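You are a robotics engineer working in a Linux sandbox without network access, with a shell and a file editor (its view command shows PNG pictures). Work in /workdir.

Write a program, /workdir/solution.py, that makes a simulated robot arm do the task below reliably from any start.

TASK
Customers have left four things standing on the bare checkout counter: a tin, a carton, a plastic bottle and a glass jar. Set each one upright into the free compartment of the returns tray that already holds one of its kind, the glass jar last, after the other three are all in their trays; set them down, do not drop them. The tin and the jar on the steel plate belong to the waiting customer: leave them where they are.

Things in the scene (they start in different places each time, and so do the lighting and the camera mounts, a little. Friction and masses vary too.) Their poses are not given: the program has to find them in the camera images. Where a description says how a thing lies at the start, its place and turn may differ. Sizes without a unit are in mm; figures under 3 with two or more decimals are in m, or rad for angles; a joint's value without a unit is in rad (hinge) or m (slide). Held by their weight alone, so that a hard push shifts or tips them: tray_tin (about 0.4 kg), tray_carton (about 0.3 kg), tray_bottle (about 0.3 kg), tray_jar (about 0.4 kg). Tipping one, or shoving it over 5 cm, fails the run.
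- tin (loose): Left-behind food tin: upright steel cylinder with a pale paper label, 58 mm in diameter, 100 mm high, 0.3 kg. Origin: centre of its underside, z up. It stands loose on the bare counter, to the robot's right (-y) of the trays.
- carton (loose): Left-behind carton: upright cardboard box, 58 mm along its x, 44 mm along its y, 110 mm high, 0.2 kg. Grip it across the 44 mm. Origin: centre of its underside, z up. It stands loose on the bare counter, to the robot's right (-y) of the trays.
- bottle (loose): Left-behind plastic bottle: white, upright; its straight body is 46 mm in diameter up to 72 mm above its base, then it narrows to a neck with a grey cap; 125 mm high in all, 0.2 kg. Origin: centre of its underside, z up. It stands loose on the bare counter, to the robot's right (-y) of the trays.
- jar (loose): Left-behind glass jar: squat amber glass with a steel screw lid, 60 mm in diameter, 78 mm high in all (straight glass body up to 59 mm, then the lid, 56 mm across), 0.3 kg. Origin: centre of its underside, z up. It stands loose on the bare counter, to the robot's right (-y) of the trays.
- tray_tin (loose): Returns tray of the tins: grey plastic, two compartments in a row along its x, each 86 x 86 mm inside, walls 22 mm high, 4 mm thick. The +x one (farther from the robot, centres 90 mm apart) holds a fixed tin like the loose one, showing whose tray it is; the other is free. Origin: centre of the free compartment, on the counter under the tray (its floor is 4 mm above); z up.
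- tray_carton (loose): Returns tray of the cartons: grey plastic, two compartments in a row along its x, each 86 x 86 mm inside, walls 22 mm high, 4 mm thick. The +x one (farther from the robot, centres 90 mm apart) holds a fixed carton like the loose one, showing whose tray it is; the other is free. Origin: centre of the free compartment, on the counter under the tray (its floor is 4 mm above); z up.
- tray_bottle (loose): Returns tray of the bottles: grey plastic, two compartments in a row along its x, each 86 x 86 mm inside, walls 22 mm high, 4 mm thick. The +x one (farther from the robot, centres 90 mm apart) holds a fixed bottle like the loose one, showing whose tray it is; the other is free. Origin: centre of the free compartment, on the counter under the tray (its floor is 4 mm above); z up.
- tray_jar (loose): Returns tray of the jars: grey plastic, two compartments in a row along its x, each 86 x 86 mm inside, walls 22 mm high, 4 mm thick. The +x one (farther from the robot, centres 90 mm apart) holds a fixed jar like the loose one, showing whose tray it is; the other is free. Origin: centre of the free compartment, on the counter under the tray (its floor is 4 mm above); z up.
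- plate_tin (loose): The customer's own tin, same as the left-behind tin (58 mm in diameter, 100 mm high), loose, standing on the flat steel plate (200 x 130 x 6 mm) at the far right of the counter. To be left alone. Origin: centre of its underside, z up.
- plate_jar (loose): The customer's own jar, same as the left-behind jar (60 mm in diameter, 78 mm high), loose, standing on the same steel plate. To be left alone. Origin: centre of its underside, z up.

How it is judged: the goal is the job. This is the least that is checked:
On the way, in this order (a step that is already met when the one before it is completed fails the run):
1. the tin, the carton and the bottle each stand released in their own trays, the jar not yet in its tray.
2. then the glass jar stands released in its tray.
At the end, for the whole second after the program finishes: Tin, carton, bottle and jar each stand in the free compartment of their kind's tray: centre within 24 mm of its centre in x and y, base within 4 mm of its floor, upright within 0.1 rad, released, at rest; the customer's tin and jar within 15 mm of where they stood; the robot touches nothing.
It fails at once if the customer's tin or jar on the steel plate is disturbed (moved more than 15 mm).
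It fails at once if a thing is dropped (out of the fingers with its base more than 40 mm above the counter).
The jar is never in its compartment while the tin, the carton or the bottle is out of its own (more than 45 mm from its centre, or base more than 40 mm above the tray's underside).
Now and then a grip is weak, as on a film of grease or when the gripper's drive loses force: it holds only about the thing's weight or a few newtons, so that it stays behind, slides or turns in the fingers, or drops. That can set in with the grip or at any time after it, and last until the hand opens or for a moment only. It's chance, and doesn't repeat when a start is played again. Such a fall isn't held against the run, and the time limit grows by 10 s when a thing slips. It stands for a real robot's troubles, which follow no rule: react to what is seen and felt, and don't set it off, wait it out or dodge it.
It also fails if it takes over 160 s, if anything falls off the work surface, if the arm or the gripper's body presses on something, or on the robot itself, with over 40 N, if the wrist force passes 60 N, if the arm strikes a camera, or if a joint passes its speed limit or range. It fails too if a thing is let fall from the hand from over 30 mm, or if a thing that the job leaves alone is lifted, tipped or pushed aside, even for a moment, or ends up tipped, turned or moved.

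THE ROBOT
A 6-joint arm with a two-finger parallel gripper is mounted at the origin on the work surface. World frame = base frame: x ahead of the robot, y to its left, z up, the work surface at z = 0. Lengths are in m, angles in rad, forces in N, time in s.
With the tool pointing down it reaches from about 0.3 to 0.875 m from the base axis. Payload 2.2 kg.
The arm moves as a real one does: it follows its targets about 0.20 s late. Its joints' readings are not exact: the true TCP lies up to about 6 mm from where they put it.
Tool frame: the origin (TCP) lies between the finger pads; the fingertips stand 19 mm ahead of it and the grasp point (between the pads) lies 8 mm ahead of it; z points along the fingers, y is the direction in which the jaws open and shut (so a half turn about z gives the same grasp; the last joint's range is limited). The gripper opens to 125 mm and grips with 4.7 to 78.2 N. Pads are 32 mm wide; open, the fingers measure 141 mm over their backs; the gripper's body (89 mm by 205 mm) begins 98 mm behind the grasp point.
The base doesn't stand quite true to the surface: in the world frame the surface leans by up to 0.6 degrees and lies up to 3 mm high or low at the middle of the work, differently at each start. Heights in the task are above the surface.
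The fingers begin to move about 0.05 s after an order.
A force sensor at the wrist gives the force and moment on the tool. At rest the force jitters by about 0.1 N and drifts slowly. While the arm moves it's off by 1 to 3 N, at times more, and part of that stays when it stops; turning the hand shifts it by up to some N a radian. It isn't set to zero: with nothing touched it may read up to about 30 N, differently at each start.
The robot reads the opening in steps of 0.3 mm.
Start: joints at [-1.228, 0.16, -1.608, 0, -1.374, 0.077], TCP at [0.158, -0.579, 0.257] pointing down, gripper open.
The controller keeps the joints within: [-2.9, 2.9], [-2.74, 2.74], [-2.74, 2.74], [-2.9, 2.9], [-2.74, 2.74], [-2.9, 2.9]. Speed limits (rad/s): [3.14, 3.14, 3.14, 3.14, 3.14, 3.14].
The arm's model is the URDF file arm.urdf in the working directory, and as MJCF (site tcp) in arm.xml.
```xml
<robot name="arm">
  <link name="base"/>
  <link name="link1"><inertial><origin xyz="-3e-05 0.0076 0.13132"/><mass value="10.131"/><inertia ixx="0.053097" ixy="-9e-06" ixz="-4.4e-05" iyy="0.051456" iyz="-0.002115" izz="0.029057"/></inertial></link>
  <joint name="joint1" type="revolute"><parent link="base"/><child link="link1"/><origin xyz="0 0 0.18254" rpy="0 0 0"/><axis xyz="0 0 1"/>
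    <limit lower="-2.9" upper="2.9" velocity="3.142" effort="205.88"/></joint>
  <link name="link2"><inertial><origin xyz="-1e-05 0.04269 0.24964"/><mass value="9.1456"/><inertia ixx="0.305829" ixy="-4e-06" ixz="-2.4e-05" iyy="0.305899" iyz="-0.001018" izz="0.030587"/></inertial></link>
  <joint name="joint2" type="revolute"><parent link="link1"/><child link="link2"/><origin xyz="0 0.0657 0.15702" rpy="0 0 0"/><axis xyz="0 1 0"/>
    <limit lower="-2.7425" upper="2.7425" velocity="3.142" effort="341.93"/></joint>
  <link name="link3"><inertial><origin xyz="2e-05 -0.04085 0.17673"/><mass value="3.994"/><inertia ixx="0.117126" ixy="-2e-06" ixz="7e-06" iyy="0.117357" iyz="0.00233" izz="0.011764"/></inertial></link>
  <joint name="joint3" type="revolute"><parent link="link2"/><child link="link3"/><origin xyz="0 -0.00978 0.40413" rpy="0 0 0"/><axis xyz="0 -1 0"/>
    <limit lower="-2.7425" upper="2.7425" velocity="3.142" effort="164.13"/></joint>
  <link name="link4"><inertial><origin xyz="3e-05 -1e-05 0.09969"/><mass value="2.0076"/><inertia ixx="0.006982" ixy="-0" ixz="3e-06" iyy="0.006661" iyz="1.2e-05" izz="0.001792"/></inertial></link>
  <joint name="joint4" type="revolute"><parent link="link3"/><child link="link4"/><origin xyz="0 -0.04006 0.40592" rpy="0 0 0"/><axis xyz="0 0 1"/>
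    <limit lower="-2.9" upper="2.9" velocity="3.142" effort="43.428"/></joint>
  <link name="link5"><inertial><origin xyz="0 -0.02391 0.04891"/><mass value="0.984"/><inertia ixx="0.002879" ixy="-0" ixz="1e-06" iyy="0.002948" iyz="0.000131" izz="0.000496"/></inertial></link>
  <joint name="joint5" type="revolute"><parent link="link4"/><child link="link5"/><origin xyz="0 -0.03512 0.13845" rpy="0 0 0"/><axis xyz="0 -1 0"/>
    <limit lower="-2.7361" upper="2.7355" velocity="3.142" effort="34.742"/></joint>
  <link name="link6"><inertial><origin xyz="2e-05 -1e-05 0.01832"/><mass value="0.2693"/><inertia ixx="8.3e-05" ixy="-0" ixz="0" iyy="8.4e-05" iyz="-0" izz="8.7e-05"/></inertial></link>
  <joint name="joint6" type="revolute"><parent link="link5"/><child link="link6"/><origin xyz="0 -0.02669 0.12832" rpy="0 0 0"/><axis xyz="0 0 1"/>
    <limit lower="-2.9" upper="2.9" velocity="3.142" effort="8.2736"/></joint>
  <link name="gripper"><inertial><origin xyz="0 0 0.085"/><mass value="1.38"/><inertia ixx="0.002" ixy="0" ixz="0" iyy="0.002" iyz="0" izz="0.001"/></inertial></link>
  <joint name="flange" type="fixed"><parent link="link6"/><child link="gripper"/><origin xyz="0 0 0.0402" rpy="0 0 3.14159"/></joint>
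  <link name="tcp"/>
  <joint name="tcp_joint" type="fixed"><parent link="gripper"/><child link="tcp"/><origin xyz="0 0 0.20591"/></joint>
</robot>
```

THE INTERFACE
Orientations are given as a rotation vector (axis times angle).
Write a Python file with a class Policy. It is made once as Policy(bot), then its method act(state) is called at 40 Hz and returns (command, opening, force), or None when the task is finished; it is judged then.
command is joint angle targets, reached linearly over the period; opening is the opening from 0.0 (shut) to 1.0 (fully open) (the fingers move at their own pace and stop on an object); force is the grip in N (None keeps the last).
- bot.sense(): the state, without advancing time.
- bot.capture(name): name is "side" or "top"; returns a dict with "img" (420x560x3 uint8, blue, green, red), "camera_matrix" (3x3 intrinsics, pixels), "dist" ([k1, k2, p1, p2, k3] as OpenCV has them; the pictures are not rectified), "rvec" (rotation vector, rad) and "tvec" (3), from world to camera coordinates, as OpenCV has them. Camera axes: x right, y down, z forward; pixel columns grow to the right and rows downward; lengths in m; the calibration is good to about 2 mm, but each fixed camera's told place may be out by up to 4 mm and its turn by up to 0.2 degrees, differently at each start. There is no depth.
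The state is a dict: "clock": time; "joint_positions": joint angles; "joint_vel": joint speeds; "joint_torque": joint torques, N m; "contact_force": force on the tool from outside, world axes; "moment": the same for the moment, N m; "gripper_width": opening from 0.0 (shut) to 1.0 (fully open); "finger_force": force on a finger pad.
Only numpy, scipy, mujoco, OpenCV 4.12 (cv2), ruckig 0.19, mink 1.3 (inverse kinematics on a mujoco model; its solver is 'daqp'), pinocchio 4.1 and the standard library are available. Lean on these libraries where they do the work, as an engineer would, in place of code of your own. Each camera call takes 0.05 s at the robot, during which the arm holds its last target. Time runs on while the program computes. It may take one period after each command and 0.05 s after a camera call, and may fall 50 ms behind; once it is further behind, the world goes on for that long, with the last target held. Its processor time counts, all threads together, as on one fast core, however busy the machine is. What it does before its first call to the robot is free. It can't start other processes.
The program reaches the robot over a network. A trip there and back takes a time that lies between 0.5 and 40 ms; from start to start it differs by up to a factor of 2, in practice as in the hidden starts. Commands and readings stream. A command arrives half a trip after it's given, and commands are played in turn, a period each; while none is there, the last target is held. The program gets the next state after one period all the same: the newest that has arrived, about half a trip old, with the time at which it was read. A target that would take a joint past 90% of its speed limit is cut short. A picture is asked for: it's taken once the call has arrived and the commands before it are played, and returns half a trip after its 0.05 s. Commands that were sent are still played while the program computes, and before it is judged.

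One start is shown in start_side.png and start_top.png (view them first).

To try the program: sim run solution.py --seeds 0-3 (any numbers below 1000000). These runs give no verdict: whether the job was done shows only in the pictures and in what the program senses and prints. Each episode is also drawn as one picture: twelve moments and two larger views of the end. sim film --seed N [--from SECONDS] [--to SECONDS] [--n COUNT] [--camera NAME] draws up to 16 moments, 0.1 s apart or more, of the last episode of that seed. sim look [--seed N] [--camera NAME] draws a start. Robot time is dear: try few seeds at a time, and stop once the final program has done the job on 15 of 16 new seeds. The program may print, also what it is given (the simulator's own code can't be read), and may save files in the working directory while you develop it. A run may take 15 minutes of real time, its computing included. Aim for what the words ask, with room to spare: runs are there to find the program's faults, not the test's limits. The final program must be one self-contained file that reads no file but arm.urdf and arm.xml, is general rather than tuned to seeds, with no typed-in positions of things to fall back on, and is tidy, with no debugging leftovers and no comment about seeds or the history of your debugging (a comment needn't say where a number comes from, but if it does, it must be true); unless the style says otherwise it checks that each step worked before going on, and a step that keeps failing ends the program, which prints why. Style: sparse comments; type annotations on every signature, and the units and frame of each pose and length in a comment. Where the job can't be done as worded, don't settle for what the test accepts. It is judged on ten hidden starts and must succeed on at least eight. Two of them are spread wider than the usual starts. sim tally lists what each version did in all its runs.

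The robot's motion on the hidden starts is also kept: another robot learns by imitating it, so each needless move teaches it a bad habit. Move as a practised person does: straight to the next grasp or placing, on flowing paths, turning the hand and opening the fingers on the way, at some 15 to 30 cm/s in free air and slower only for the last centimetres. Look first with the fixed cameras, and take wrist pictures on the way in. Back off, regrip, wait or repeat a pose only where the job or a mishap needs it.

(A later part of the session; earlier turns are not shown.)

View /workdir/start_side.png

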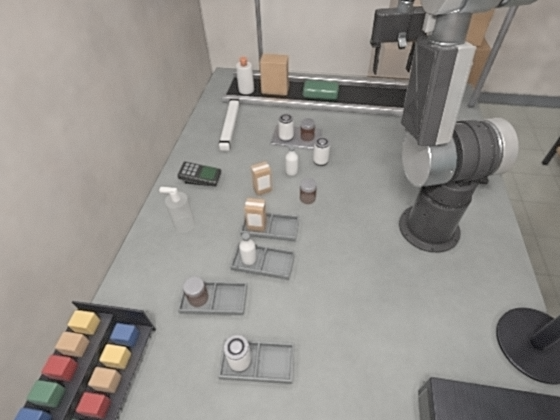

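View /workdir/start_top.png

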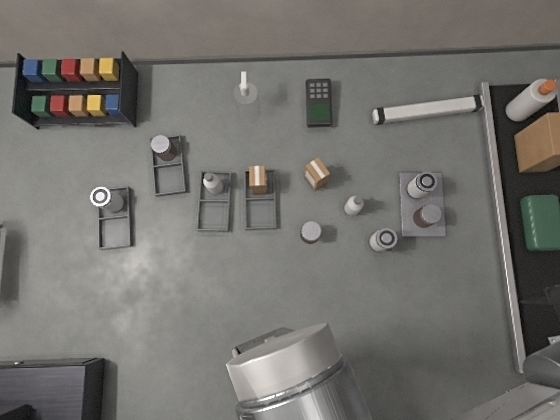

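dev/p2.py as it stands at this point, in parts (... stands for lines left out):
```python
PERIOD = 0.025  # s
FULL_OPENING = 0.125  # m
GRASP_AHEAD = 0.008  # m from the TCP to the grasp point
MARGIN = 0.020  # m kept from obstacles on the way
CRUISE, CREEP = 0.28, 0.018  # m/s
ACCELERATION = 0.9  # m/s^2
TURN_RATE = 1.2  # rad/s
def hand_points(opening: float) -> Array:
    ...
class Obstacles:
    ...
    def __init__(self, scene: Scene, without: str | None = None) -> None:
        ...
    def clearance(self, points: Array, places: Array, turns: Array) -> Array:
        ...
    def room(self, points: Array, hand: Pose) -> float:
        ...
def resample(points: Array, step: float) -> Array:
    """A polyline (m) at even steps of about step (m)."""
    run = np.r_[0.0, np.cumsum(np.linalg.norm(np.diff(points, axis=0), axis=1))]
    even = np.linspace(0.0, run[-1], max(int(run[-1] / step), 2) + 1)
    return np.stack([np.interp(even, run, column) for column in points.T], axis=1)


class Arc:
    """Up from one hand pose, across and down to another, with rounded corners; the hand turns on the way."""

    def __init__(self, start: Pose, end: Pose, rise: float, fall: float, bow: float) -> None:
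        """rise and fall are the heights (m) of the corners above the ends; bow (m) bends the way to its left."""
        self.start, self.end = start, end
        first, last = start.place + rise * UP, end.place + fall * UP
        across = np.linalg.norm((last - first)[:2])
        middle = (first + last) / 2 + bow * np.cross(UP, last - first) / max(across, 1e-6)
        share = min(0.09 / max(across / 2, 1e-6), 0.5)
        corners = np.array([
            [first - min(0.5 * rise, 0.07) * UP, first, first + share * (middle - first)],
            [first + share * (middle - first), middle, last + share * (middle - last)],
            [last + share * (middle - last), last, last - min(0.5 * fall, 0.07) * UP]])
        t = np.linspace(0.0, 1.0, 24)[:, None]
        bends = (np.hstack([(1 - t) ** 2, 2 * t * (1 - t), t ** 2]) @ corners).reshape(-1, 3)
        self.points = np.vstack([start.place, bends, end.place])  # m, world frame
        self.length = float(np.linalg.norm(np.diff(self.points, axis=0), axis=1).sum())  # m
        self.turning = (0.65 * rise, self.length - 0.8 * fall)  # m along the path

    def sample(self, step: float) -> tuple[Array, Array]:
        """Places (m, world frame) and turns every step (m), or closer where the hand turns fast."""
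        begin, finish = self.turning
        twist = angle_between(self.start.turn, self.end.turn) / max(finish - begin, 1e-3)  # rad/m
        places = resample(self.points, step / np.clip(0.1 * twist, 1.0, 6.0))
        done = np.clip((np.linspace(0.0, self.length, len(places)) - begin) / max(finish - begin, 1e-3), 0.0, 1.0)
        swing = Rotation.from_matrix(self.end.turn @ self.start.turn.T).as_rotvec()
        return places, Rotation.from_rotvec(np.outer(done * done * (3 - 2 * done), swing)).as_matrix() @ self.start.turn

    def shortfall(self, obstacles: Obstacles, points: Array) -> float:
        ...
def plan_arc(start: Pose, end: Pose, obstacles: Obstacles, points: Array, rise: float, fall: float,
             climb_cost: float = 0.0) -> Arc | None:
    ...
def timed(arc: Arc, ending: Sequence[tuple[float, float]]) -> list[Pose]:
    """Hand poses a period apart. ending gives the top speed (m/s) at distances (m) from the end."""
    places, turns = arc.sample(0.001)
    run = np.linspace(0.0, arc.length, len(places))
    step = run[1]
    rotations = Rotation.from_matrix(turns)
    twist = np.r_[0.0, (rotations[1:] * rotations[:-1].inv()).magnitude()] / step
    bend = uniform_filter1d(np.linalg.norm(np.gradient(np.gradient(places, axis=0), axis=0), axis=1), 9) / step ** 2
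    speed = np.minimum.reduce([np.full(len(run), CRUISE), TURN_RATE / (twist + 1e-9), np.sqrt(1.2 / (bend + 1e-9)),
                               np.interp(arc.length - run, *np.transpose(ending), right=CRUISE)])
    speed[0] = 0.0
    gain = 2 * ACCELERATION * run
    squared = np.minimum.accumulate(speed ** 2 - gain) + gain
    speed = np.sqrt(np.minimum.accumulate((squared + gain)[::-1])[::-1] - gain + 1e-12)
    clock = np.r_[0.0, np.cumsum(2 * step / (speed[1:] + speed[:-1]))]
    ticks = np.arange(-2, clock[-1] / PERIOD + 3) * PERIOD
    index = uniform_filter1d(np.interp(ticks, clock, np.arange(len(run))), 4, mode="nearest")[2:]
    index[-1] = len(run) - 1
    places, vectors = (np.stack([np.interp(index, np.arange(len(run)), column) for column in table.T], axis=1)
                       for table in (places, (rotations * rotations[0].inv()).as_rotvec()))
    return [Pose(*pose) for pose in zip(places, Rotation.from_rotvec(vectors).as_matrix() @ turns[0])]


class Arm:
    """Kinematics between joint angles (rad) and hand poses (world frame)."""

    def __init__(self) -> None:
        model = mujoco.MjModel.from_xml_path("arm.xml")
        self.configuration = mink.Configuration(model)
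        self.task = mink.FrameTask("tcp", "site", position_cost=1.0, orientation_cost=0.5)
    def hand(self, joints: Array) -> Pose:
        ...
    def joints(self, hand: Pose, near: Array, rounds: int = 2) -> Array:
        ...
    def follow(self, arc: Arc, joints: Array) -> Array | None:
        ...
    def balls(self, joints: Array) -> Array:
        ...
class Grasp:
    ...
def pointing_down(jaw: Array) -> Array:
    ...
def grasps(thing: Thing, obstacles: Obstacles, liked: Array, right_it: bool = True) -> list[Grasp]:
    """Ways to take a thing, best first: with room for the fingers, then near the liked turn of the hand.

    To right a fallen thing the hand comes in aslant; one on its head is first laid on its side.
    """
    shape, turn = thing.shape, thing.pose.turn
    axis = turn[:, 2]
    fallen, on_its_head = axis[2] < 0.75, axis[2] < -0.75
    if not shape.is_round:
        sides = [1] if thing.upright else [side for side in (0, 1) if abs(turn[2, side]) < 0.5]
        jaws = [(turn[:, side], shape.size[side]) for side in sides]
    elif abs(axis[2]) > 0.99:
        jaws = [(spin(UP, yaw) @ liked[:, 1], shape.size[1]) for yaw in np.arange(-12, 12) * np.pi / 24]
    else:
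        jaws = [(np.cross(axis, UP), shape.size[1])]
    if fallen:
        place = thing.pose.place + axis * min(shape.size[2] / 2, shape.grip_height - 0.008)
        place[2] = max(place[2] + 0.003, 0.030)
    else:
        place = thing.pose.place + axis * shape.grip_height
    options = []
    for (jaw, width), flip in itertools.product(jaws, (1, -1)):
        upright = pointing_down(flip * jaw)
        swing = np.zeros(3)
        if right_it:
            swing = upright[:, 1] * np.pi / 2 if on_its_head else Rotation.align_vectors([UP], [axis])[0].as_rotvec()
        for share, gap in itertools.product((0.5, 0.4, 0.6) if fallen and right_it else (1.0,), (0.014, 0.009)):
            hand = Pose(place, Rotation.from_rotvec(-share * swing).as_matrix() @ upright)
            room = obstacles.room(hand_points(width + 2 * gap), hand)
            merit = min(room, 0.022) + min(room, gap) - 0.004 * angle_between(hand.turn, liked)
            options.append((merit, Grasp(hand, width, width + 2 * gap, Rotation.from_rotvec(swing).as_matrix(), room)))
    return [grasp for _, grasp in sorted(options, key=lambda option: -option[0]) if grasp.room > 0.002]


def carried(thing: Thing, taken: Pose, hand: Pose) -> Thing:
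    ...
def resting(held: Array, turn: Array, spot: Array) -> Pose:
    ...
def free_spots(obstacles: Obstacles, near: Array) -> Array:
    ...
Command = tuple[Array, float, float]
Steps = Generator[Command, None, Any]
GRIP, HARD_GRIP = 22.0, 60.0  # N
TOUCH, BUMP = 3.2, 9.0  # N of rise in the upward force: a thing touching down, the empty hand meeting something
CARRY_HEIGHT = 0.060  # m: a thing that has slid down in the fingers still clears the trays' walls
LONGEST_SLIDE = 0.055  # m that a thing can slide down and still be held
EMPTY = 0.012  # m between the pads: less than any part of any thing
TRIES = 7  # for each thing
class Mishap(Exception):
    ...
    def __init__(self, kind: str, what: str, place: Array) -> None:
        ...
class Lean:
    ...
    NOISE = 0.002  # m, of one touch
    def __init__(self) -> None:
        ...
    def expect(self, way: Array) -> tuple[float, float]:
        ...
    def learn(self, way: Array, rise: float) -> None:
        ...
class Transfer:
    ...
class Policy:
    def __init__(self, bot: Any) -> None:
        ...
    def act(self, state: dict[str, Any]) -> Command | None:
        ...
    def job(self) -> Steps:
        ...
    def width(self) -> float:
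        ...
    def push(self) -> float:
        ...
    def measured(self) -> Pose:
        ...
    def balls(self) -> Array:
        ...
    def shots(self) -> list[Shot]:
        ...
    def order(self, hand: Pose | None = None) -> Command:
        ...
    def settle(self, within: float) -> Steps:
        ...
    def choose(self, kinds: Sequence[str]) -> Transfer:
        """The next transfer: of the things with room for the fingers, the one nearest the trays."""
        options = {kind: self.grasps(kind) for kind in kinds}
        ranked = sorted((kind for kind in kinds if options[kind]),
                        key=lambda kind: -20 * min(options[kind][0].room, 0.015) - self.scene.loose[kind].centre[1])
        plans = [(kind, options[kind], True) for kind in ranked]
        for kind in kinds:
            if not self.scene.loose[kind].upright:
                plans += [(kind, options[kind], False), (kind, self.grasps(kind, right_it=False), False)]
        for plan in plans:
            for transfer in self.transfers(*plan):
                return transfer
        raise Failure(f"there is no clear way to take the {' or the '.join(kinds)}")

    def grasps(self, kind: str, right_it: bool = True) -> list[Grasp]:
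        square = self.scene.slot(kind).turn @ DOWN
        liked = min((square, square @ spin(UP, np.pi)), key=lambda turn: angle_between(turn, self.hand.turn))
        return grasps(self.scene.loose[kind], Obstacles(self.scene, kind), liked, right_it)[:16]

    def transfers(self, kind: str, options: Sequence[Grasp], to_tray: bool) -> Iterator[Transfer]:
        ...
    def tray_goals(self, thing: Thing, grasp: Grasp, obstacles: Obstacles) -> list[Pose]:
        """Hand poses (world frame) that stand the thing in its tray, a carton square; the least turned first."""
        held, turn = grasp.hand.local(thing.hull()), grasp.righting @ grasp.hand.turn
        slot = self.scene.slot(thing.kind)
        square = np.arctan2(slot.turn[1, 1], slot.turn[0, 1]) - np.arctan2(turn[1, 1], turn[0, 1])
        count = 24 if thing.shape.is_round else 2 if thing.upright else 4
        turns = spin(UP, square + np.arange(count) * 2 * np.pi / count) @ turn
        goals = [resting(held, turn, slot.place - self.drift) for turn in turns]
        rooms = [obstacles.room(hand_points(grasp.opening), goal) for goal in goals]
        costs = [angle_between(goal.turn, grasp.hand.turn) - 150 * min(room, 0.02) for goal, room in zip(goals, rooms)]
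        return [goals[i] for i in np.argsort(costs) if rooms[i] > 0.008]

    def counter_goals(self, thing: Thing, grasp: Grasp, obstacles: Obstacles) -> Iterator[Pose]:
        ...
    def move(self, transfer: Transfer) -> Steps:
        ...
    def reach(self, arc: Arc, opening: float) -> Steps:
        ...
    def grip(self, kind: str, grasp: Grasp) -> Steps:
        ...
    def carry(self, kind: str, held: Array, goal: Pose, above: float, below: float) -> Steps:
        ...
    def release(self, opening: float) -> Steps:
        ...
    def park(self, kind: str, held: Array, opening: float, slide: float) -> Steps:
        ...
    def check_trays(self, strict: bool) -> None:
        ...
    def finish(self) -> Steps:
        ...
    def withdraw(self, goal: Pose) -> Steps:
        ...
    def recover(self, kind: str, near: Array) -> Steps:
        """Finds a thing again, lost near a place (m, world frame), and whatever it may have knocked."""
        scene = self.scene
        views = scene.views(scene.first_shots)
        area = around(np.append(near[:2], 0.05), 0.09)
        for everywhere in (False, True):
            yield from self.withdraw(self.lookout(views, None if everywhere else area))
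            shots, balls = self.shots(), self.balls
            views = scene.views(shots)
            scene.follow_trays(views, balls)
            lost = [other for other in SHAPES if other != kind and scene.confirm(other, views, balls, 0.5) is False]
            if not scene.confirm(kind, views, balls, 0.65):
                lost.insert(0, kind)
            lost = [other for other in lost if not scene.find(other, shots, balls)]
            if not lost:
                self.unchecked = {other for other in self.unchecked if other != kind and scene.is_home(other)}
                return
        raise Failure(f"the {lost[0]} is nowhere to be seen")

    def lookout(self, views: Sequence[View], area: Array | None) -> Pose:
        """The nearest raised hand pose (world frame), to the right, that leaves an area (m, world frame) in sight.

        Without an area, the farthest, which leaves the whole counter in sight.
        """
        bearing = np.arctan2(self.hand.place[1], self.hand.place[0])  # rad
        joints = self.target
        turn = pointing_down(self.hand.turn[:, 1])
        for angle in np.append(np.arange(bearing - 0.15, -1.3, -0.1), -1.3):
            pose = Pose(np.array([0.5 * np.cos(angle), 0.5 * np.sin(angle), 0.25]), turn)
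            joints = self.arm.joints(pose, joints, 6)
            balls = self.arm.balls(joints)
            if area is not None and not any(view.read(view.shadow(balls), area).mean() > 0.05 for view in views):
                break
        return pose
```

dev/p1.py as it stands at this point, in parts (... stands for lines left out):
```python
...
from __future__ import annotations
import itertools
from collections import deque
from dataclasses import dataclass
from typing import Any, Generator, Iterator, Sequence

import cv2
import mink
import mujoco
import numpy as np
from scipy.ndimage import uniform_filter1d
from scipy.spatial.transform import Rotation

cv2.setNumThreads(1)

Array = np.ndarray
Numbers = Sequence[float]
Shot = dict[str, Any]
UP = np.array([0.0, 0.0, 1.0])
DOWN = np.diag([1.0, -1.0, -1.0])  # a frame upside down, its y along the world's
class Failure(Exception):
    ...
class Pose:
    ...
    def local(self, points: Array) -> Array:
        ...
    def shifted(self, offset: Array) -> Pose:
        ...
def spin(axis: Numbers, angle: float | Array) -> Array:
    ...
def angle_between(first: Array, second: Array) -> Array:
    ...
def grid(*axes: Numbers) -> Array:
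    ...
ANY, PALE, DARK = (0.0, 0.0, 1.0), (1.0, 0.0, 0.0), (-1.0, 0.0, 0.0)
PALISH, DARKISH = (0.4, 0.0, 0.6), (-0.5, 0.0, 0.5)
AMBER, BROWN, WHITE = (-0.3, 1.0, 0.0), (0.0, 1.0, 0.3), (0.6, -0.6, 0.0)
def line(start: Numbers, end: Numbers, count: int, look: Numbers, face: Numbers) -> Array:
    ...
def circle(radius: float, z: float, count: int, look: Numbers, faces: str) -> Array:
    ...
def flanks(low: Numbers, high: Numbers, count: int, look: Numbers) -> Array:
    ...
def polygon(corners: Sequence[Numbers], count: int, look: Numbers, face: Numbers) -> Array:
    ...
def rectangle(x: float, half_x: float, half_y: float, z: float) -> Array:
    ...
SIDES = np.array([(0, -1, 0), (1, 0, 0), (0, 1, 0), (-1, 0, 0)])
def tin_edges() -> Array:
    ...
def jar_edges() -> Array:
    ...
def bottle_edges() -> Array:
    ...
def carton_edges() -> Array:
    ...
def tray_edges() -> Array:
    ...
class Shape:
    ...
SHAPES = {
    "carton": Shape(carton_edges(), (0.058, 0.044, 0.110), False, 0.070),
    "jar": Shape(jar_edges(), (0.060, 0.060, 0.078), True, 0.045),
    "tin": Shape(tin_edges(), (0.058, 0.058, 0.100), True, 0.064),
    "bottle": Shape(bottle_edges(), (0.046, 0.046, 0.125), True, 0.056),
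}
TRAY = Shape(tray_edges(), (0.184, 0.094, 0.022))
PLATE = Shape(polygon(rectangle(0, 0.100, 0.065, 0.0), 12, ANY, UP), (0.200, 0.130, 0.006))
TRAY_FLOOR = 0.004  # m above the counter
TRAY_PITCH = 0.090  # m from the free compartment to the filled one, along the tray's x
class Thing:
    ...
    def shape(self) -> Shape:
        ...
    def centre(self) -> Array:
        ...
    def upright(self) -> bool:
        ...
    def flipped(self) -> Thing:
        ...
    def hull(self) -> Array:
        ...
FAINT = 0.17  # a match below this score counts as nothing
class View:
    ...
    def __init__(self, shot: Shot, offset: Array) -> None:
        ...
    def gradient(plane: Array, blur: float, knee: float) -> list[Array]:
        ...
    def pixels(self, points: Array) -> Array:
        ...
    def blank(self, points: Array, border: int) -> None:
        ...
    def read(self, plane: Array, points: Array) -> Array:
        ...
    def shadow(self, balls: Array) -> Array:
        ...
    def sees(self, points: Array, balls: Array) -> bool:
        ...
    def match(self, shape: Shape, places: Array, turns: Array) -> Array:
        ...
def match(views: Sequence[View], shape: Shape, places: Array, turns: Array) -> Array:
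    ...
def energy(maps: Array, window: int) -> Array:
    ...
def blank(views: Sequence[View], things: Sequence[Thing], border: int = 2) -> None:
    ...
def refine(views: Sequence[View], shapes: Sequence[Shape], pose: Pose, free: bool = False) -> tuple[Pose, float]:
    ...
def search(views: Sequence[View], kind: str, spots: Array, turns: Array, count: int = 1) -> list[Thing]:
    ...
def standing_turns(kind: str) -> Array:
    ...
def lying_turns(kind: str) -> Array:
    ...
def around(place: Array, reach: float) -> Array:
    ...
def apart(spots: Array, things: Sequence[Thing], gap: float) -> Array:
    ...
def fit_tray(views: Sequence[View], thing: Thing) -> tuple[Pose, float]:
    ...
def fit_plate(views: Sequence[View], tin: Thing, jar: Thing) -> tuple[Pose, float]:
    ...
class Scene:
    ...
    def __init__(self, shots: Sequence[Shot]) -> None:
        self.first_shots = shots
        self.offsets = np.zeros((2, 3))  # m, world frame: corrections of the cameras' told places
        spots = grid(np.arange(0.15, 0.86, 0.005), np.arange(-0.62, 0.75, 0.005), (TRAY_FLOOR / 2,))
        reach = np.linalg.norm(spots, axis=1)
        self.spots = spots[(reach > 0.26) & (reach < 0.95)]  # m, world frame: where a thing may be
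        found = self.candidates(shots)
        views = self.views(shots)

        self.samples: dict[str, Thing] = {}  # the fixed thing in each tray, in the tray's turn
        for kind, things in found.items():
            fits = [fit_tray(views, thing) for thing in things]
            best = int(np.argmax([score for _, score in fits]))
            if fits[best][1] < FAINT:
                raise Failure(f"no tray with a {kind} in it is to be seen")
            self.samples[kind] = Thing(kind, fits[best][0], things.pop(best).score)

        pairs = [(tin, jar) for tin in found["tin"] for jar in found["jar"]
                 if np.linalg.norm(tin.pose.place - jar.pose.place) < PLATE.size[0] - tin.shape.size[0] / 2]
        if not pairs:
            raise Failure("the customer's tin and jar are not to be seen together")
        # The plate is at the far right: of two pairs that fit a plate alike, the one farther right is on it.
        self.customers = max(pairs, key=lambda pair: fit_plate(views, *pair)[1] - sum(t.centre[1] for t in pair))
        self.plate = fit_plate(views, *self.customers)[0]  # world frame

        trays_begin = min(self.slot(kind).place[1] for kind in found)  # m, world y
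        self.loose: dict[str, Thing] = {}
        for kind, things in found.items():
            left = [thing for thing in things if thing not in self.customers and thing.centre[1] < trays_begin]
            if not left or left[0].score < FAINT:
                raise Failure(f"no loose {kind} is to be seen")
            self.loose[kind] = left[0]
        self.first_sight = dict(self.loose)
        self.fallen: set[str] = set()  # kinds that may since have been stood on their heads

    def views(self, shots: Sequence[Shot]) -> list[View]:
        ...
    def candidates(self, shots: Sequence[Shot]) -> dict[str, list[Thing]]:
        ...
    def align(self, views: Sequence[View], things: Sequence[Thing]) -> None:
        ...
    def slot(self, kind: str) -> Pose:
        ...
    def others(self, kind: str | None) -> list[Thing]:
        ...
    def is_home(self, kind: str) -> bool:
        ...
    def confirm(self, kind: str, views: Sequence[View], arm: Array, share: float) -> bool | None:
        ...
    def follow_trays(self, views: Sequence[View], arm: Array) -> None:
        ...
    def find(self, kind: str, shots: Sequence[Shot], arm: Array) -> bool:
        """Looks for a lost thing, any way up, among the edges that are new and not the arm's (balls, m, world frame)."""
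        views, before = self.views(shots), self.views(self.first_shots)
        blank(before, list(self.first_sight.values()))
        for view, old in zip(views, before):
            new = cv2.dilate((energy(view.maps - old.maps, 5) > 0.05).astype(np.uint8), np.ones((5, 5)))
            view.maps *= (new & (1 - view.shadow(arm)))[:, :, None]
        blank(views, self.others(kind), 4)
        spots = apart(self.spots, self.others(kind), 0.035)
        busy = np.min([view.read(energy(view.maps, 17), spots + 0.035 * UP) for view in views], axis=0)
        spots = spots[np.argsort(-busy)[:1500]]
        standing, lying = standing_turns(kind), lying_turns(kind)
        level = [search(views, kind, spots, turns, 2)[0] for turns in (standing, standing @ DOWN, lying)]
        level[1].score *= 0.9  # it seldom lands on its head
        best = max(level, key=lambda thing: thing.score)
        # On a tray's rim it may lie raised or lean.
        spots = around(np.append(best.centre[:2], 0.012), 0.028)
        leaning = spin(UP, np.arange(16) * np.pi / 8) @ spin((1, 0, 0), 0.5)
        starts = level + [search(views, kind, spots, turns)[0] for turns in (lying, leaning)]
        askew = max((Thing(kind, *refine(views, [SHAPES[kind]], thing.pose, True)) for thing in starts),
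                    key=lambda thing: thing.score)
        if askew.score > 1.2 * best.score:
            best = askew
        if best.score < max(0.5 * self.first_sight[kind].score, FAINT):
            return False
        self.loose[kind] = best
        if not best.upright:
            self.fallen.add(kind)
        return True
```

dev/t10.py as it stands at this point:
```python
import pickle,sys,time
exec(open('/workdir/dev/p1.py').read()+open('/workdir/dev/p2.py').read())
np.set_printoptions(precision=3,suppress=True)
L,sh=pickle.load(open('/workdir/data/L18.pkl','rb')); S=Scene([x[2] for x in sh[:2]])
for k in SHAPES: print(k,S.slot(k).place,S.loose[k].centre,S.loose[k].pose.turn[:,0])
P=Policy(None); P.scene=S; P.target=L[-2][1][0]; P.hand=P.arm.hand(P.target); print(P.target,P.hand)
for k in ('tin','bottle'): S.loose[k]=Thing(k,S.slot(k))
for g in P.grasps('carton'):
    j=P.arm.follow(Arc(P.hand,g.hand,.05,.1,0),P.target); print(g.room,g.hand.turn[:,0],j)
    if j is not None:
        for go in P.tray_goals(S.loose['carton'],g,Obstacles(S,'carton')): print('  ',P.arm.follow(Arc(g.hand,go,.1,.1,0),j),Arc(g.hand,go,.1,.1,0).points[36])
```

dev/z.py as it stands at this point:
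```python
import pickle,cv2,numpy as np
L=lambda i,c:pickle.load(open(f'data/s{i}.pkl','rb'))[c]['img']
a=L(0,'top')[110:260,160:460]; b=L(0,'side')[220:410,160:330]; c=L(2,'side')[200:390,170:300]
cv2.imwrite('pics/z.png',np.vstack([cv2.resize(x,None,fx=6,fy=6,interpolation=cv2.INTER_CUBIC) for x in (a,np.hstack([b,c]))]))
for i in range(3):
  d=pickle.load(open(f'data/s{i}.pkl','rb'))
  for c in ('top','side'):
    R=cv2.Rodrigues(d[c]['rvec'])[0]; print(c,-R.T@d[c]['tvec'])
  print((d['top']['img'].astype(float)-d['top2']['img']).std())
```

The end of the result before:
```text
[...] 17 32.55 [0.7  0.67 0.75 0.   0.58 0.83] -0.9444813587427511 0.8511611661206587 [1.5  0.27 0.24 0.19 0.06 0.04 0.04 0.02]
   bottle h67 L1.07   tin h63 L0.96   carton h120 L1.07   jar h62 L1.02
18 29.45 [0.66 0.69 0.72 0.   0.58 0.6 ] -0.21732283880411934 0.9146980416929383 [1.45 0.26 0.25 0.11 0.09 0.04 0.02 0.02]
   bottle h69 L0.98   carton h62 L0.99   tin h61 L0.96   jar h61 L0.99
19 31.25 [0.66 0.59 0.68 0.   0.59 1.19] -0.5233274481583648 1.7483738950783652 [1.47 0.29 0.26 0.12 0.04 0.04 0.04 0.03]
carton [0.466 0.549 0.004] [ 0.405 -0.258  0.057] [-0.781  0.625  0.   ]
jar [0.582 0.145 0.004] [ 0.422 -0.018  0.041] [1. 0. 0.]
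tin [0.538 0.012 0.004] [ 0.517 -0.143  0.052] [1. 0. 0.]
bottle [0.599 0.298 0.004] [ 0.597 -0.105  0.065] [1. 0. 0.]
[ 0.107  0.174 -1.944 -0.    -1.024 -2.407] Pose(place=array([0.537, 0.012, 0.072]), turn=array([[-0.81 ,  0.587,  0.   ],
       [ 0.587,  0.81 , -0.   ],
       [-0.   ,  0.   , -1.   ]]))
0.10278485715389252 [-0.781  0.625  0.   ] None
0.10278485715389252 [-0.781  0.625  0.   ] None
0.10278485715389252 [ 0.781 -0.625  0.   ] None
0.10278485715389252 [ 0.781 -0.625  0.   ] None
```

```bash
cd /workdir; python - <<'E'
s=open('dev/p2.py').read()
def rep(a,b):
    global s
    assert a in s,a
    s=s.replace(a,b)
rep('''class Arc:''','''def attitude(hand: Pose) -> Array:
    """The hand's tilt from pointing down (rotation vector, world frame) and its yaw, rad.

    The yaw wraps where the last joint would, so a linear change of it stays within that joint's range.
    """
    axis = np.cross(-UP, hand.turn[:, 2])
    tilt = axis * np.arccos(np.clip(-hand.turn[2, 2], -1.0, 1.0)) / (np.linalg.norm(axis) + 1e-12)
    level = Rotation.from_rotvec(-tilt).apply(hand.turn[:, 0])
    bearing = np.arctan2(hand.place[1], hand.place[0])
    return np.append(tilt, bearing + (np.arctan2(level[1], level[0]) - bearing + np.pi) % (2 * np.pi) - np.pi)


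def turning(first: Pose, second: Pose) -> float:
    """rad that the hand turns between two poses (world frame)."""
    return float(np.linalg.norm(attitude(second) - attitude(first)))


class Arc:''')
rep("self.turning = (0.65","self.swing = (0.65"); rep("# m along the path","# m along the path: where the hand turns")
rep('''        begin, finish = self.turning
        twist = angle_between(self.start.turn, self.end.turn) / max(finish - begin, 1e-3)  # rad/m
''','''        begin, finish = self.swing
        first, last = attitude(self.start), attitude(self.end)
        twist = np.linalg.norm(last - first) / max(finish - begin, 1e-3)  # rad/m
''')
rep('''        swing = Rotation.from_matrix(self.end.turn @ self.start.turn.T).as_rotvec()
        return places, Rotation.from_rotvec(np.outer(done * done * (3 - 2 * done), swing)).as_matrix() @ self.start.turn
''','''        attitudes = first + np.outer(done * done * (3 - 2 * done), last - first)
        return places, Rotation.from_rotvec(attitudes[:, :3]).as_matrix() @ spin(UP, attitudes[:, 3]) @ DOWN
''')
x=s.index("    places, vectors = ("); y=s.index("class Arm:")
s=s[:x]+'''    places = np.stack([np.interp(index, np.arange(len(run)), column) for column in places.T], axis=1)
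    return [Pose(*pose) for pose in zip(places, Slerp(np.arange(len(run)), rotations)(index).as_matrix())]


'''+s[y:]
rep("    index[-1] = len(run) - 1\n","    index = np.append(np.clip(index[:-1], 0, len(run) - 1), len(run) - 1)\n")
rep("costs = [angle_between(goal.turn, grasp.hand.turn) -","costs = [turning(grasp.hand, goal) -")
rep('''        square = self.scene.slot(kind).turn @ DOWN
        liked = min((square, square @ spin(UP, np.pi)), key=lambda turn: angle_between(turn, self.hand.turn))
''','''        liked = self.scene.slot(kind).turn @ DOWN
''')
rep('''        for share, gap in itertools.product((0.5, 0.4, 0.6) if fallen and right_it else (1.0,), (0.014, 0.009)):
            hand = Pose(place, Rotation.from_rotvec(-share * swing).as_matrix() @ upright)
            room = obstacles.room(hand_points(width + 2 * gap), hand)
            merit = min(room, 0.022) + min(room, gap) - 0.004 * angle_between(hand.turn, liked)
''','''        for share, gap, lift in itertools.product((0.5, 0.4, 0.6) if fallen and right_it else (1.0,), gaps, lifts):
            hand = Pose(place + lift * UP, Rotation.from_rotvec(-share * swing).as_matrix() @ upright)
            room = obstacles.room(hand_points(width + 2 * gap), hand)
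            merit = min(room, 0.022) + min(room, gap) - 2 * lift - 0.004 * angle_between(hand.turn, liked)
''')
rep('''    options = []
    for (jaw, width)''','''    gaps = (0.030, 0.014, 0.009) if fallen and shape.is_round else (0.014, 0.009)  # m at each finger; it may roll
    lifts = (0.0, 0.007) if fallen else (0.0,)  # m, to clear a tray's wall
    options = []
    for (jaw, width)''')
rep('''        """The next transfer: of the things with room for the fingers, the one nearest the trays."""
        options = {kind: self.grasps(kind) for kind in kinds}
        ranked = sorted((kind for kind in kinds if options[kind]),
                        key=lambda kind: -20 * min(options[kind][0].room, 0.015) - self.scene.loose[kind].centre[1])
        plans = [(kind, options[kind], True) for kind in ranked]
        for kind in kinds:
            if not self.scene.loose[kind].upright:
                plans += [(kind, options[kind], False), (kind, self.grasps(kind, right_it=False), False)]
        for plan in plans:
            for transfer in self.transfers(*plan):
                return transfer
''','''        """The next transfer: a fallen thing first, else the one nearest the trays that leaves the fingers room."""
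        loose = self.scene.loose
        options = {kind: self.grasps(kind) for kind in kinds}
        cramped = {kind: 0.015 - min(options[kind][0].room if options[kind] else 0.0, 0.015) for kind in kinds}
        for kind in sorted(kinds, key=lambda kind: (loose[kind].upright, 20 * cramped[kind] - loose[kind].centre[1])):
            plans = [(options[kind], True)]
            if not loose[kind].upright:
                plans += [(options[kind], False), (self.grasps(kind, right_it=False), False)]
            for plan in plans:
                for transfer in self.transfers(kind, *plan):
                    return transfer
''')
rep("liked, right_it)[:16]","liked, right_it)[:24]")
x=s.index("            shots, balls = self.shots(), self.balls"); y=s.index("    def lookout(")
s=s[:x]+'''            shots, balls = self.shots(), self.balls
            views = scene.views(shots)
            scene.follow_trays(views, balls)
            knocked = [other for other, thing in scene.loose.items()
                       if other != kind and np.linalg.norm((thing.centre - near)[:2]) < 0.2
                       and all(view.sees(thing.hull(), balls) for view in views)
                       and not scene.confirm(other, views, balls, 0.5)]
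            missing = [] if scene.confirm(kind, views, balls, 0.65) else [kind]
            lost = [other for other in missing + knocked if not scene.find(other, shots, balls)]
            if not lost:
                self.unchecked = {other for other in self.unchecked if other != kind and scene.is_home(other)}
                yield from self.watch(kind)
                return
        raise Failure(f"the {lost[0]} is nowhere to be seen within reach")

    def watch(self, kind: str) -> Steps:
        """Follows a round thing that lies on its side until it rolls slowly enough to be taken."""
        for _ in range(12):
            before = self.scene.loose[kind]
            if not before.shape.is_round or abs(before.pose.turn[2, 2]) > 0.2:
                return
            since = self.state["clock"]
            for _ in range(12):
                yield self.order()
            shots, balls = self.shots(), self.balls
            if not (self.scene.confirm(kind, self.scene.views(shots), balls, 0.55) or self.scene.find(kind, shots, balls)):
                raise Failure(f"the {kind} has rolled away")
            thing = self.scene.loose[kind]
            velocity = (thing.centre - before.centre) * (1, 1, 0) / (self.state["clock"] - since)  # m/s
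            if np.linalg.norm(velocity) < 0.025:
                if np.linalg.norm(velocity) > 0.004:
                    thing.pose = thing.pose.shifted(velocity * TIME_TO_REACH)
                return
        raise Failure(f"the {kind} keeps rolling")

'''+s[y:]
rep("TRIES = 7","TIME_TO_REACH = 2.5  # s from a look to the grasp, roughly\nTRIES = 7")
open('dev/p2.py','w').write(s)

s=open('dev/p1.py').read()
rep("import Rotation\n","import Rotation, Slerp\n")
x=s.index("        for view, old in zip(views, before):"); y=s.index("        blank(views, self.others(kind), 4)")
s=s[:x]+'''        for view, old in zip(views, before):
            novelty = np.clip(1.5 * energy(view.maps - old.maps, 3) / (energy(view.maps, 3) + 1e-6), 0.0, 1.0)
            view.maps *= (novelty * (1 - view.shadow(arm)))[:, :, None]
'''+s[y:]
rep("spots = apart(self.spots, self.others(kind), 0.035)","spots = apart(self.spots[self.spots[:, 0] < 0.78], self.others(kind), 0.035)")
rep("np.arange(0.15, 0.86, 0.005)","np.arange(0.10, 0.86, 0.005)")
rep("        if askew.score > 1.2 * best.score:","        print('   ',[round(t.score,2) for t in level],round(askew.score,2),askew.centre,askew.pose.turn[:,2])#DBG\n        if askew.score > 1.2 * best.score:")
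open('dev/p1.py','w').write(s)
E
cat > dev/t11.py <<'E'
import pickle,sys,time
exec(open('/workdir/dev/p1.py').read()+open('/workdir/dev/p2.py').read())
np.set_printoptions(precision=3,suppress=True)
A=Arm(); o=[]
for s,i,k,home in ((12,6,'carton','tin bottle'),(13,8,'jar','tin bottle carton'),(13,10,'jar','tin bottle carton'),(16,6,'tin','carton bottle'),(17,4,'tin','bottle'),(17,6,'carton','bottle'),(18,2,'bottle',''),(18,4,'bottle',''),(19,2,'bottle',''),(19,4,'bottle',''),(19,2,'tin',''),(19,12,'bottle','carton')):
    L,sh=pickle.load(open(f'/workdir/data/keep/L{s}.pkl','rb')); T=np.array([l[0]['clock'] for l in L]); S=Scene([x[2] for x in sh[:2]])
    shots=[x[2] for x in sh[i:i+2]]; b=A.balls(L[abs(T-sh[i][1]).argmin()][0]['joint_positions']); V=S.views(shots)
    for h in home.split(): S.loose[h]=Thing(h,S.slot(h)); S.confirm(h,V,b,.5)
    S.follow_trays(V,b); t0=time.process_time(); r=S.find(k,shots,b); t=S.loose[k]
    print(s,k,r,t.centre,t.pose.turn[:,2],'%.2f/%.2f'%(t.score,S.first_sight[k].score),'%.1fs'%(time.process_time()-t0))
    col=[]
    for v in V:
        u=v.pixels(t.centre[None])[0].astype(int); im=cv2.resize(v.picture[u[1]-32:u[1]+32,u[0]-32:u[0]+32],None,fx=5,fy=5,interpolation=cv2.INTER_CUBIC)
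        H=t.hull()
        for j,q in enumerate(v.pixels(H)): cv2.circle(im,tuple(((q-u+32.5)*5).astype(int)),2,(0,0,255) if j>=len(H)/2 else (255,0,0),-1)
        col.append(im)
    o.append(np.vstack(col))
cv2.imwrite('pics/z.png',np.vstack([np.hstack(o[:6]),np.hstack(o[6:])]))
E
OMP_NUM_THREADS=1 python dev/t11.py
```

View /workdir/pics/z.png

```text
    [0.11, 0.13, 0.34] 0.36 [ 0.39  -0.134  0.032] [ 0.997  0.06  -0.056]
12 carton True [ 0.39  -0.135  0.031] [1. 0. 0.] 0.34/0.47 2.0s
    [0.08, 0.04, 0.15] 0.15 [0.564 0.29  0.034] [ 0.     0.998 -0.059]
13 jar False [ 0.634 -0.316  0.041] [0. 0. 1.] 0.56/0.56 0.8s
    [0.17, 0.12, 0.37] 0.42 [0.513 0.188 0.037] [-0.102 -0.984 -0.148]
13 jar True [0.51  0.187 0.032] [-0.259 -0.966  0.   ] 0.37/0.56 0.7s
    [0.16, 0.27, 0.52] 0.56 [0.459 0.212 0.026] [0.499 0.866 0.032]
16 tin True [0.46  0.212 0.031] [0.488 0.873 0.   ] 0.52/0.51 1.0s
    [0.1, 0.16, 0.27] 0.28 [0.424 0.392 0.032] [ 0.982 -0.185 -0.037]
17 tin False [ 0.441 -0.319  0.052] [0. 0. 1.] 0.62/0.62 1.0s
    [0.48, 0.37, 0.2] 0.52 [ 0.639 -0.181  0.059] [-0.014  0.015  1.   ]
17 carton True [ 0.639 -0.18   0.057] [0. 0. 1.] 0.48/0.50 1.6s
    [0.2, 0.17, 0.3] 0.33 [0.228 0.239 0.024] [ 0.227  0.971 -0.071]
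18 bottle True [0.228 0.239 0.025] [0.236 0.972 0.   ] 0.30/0.41 0.8s
    [0.21, 0.16, 0.37] 0.41 [0.152 0.254 0.016] [0.215 0.976 0.028]
18 bottle True [0.153 0.253 0.025] [0.225 0.974 0.   ] 0.37/0.41 0.9s
    [0.13, 0.17, 0.27] 0.43 [0.466 0.1   0.03 ] [ 0.692  0.583 -0.426]
19 bottle True [0.466 0.1   0.03 ] [ 0.692  0.583 -0.426] 0.43/0.27 0.8s
    [0.13, 0.14, 0.25] 0.26 [0.493 0.102 0.026] [-0.938  0.344 -0.037]
19 bottle True [0.493 0.102 0.025] [-0.941  0.338  0.   ] 0.25/0.27 1.0s
    [0.12, 0.16, 0.17] 0.2 [0.444 0.074 0.054] [-0.03   0.008 -1.   ]
19 tin False [ 0.47  -0.379  0.052] [0. 0. 1.] 0.48/0.48 0.9s
    [0.22, 0.23, 0.22] 0.35 [0.47  0.225 0.052] [ 0.089 -0.122 -0.988]
19 bottle True [0.47  0.225 0.052] [ 0.089 -0.122 -0.988] 0.35/0.27 1.0s
```

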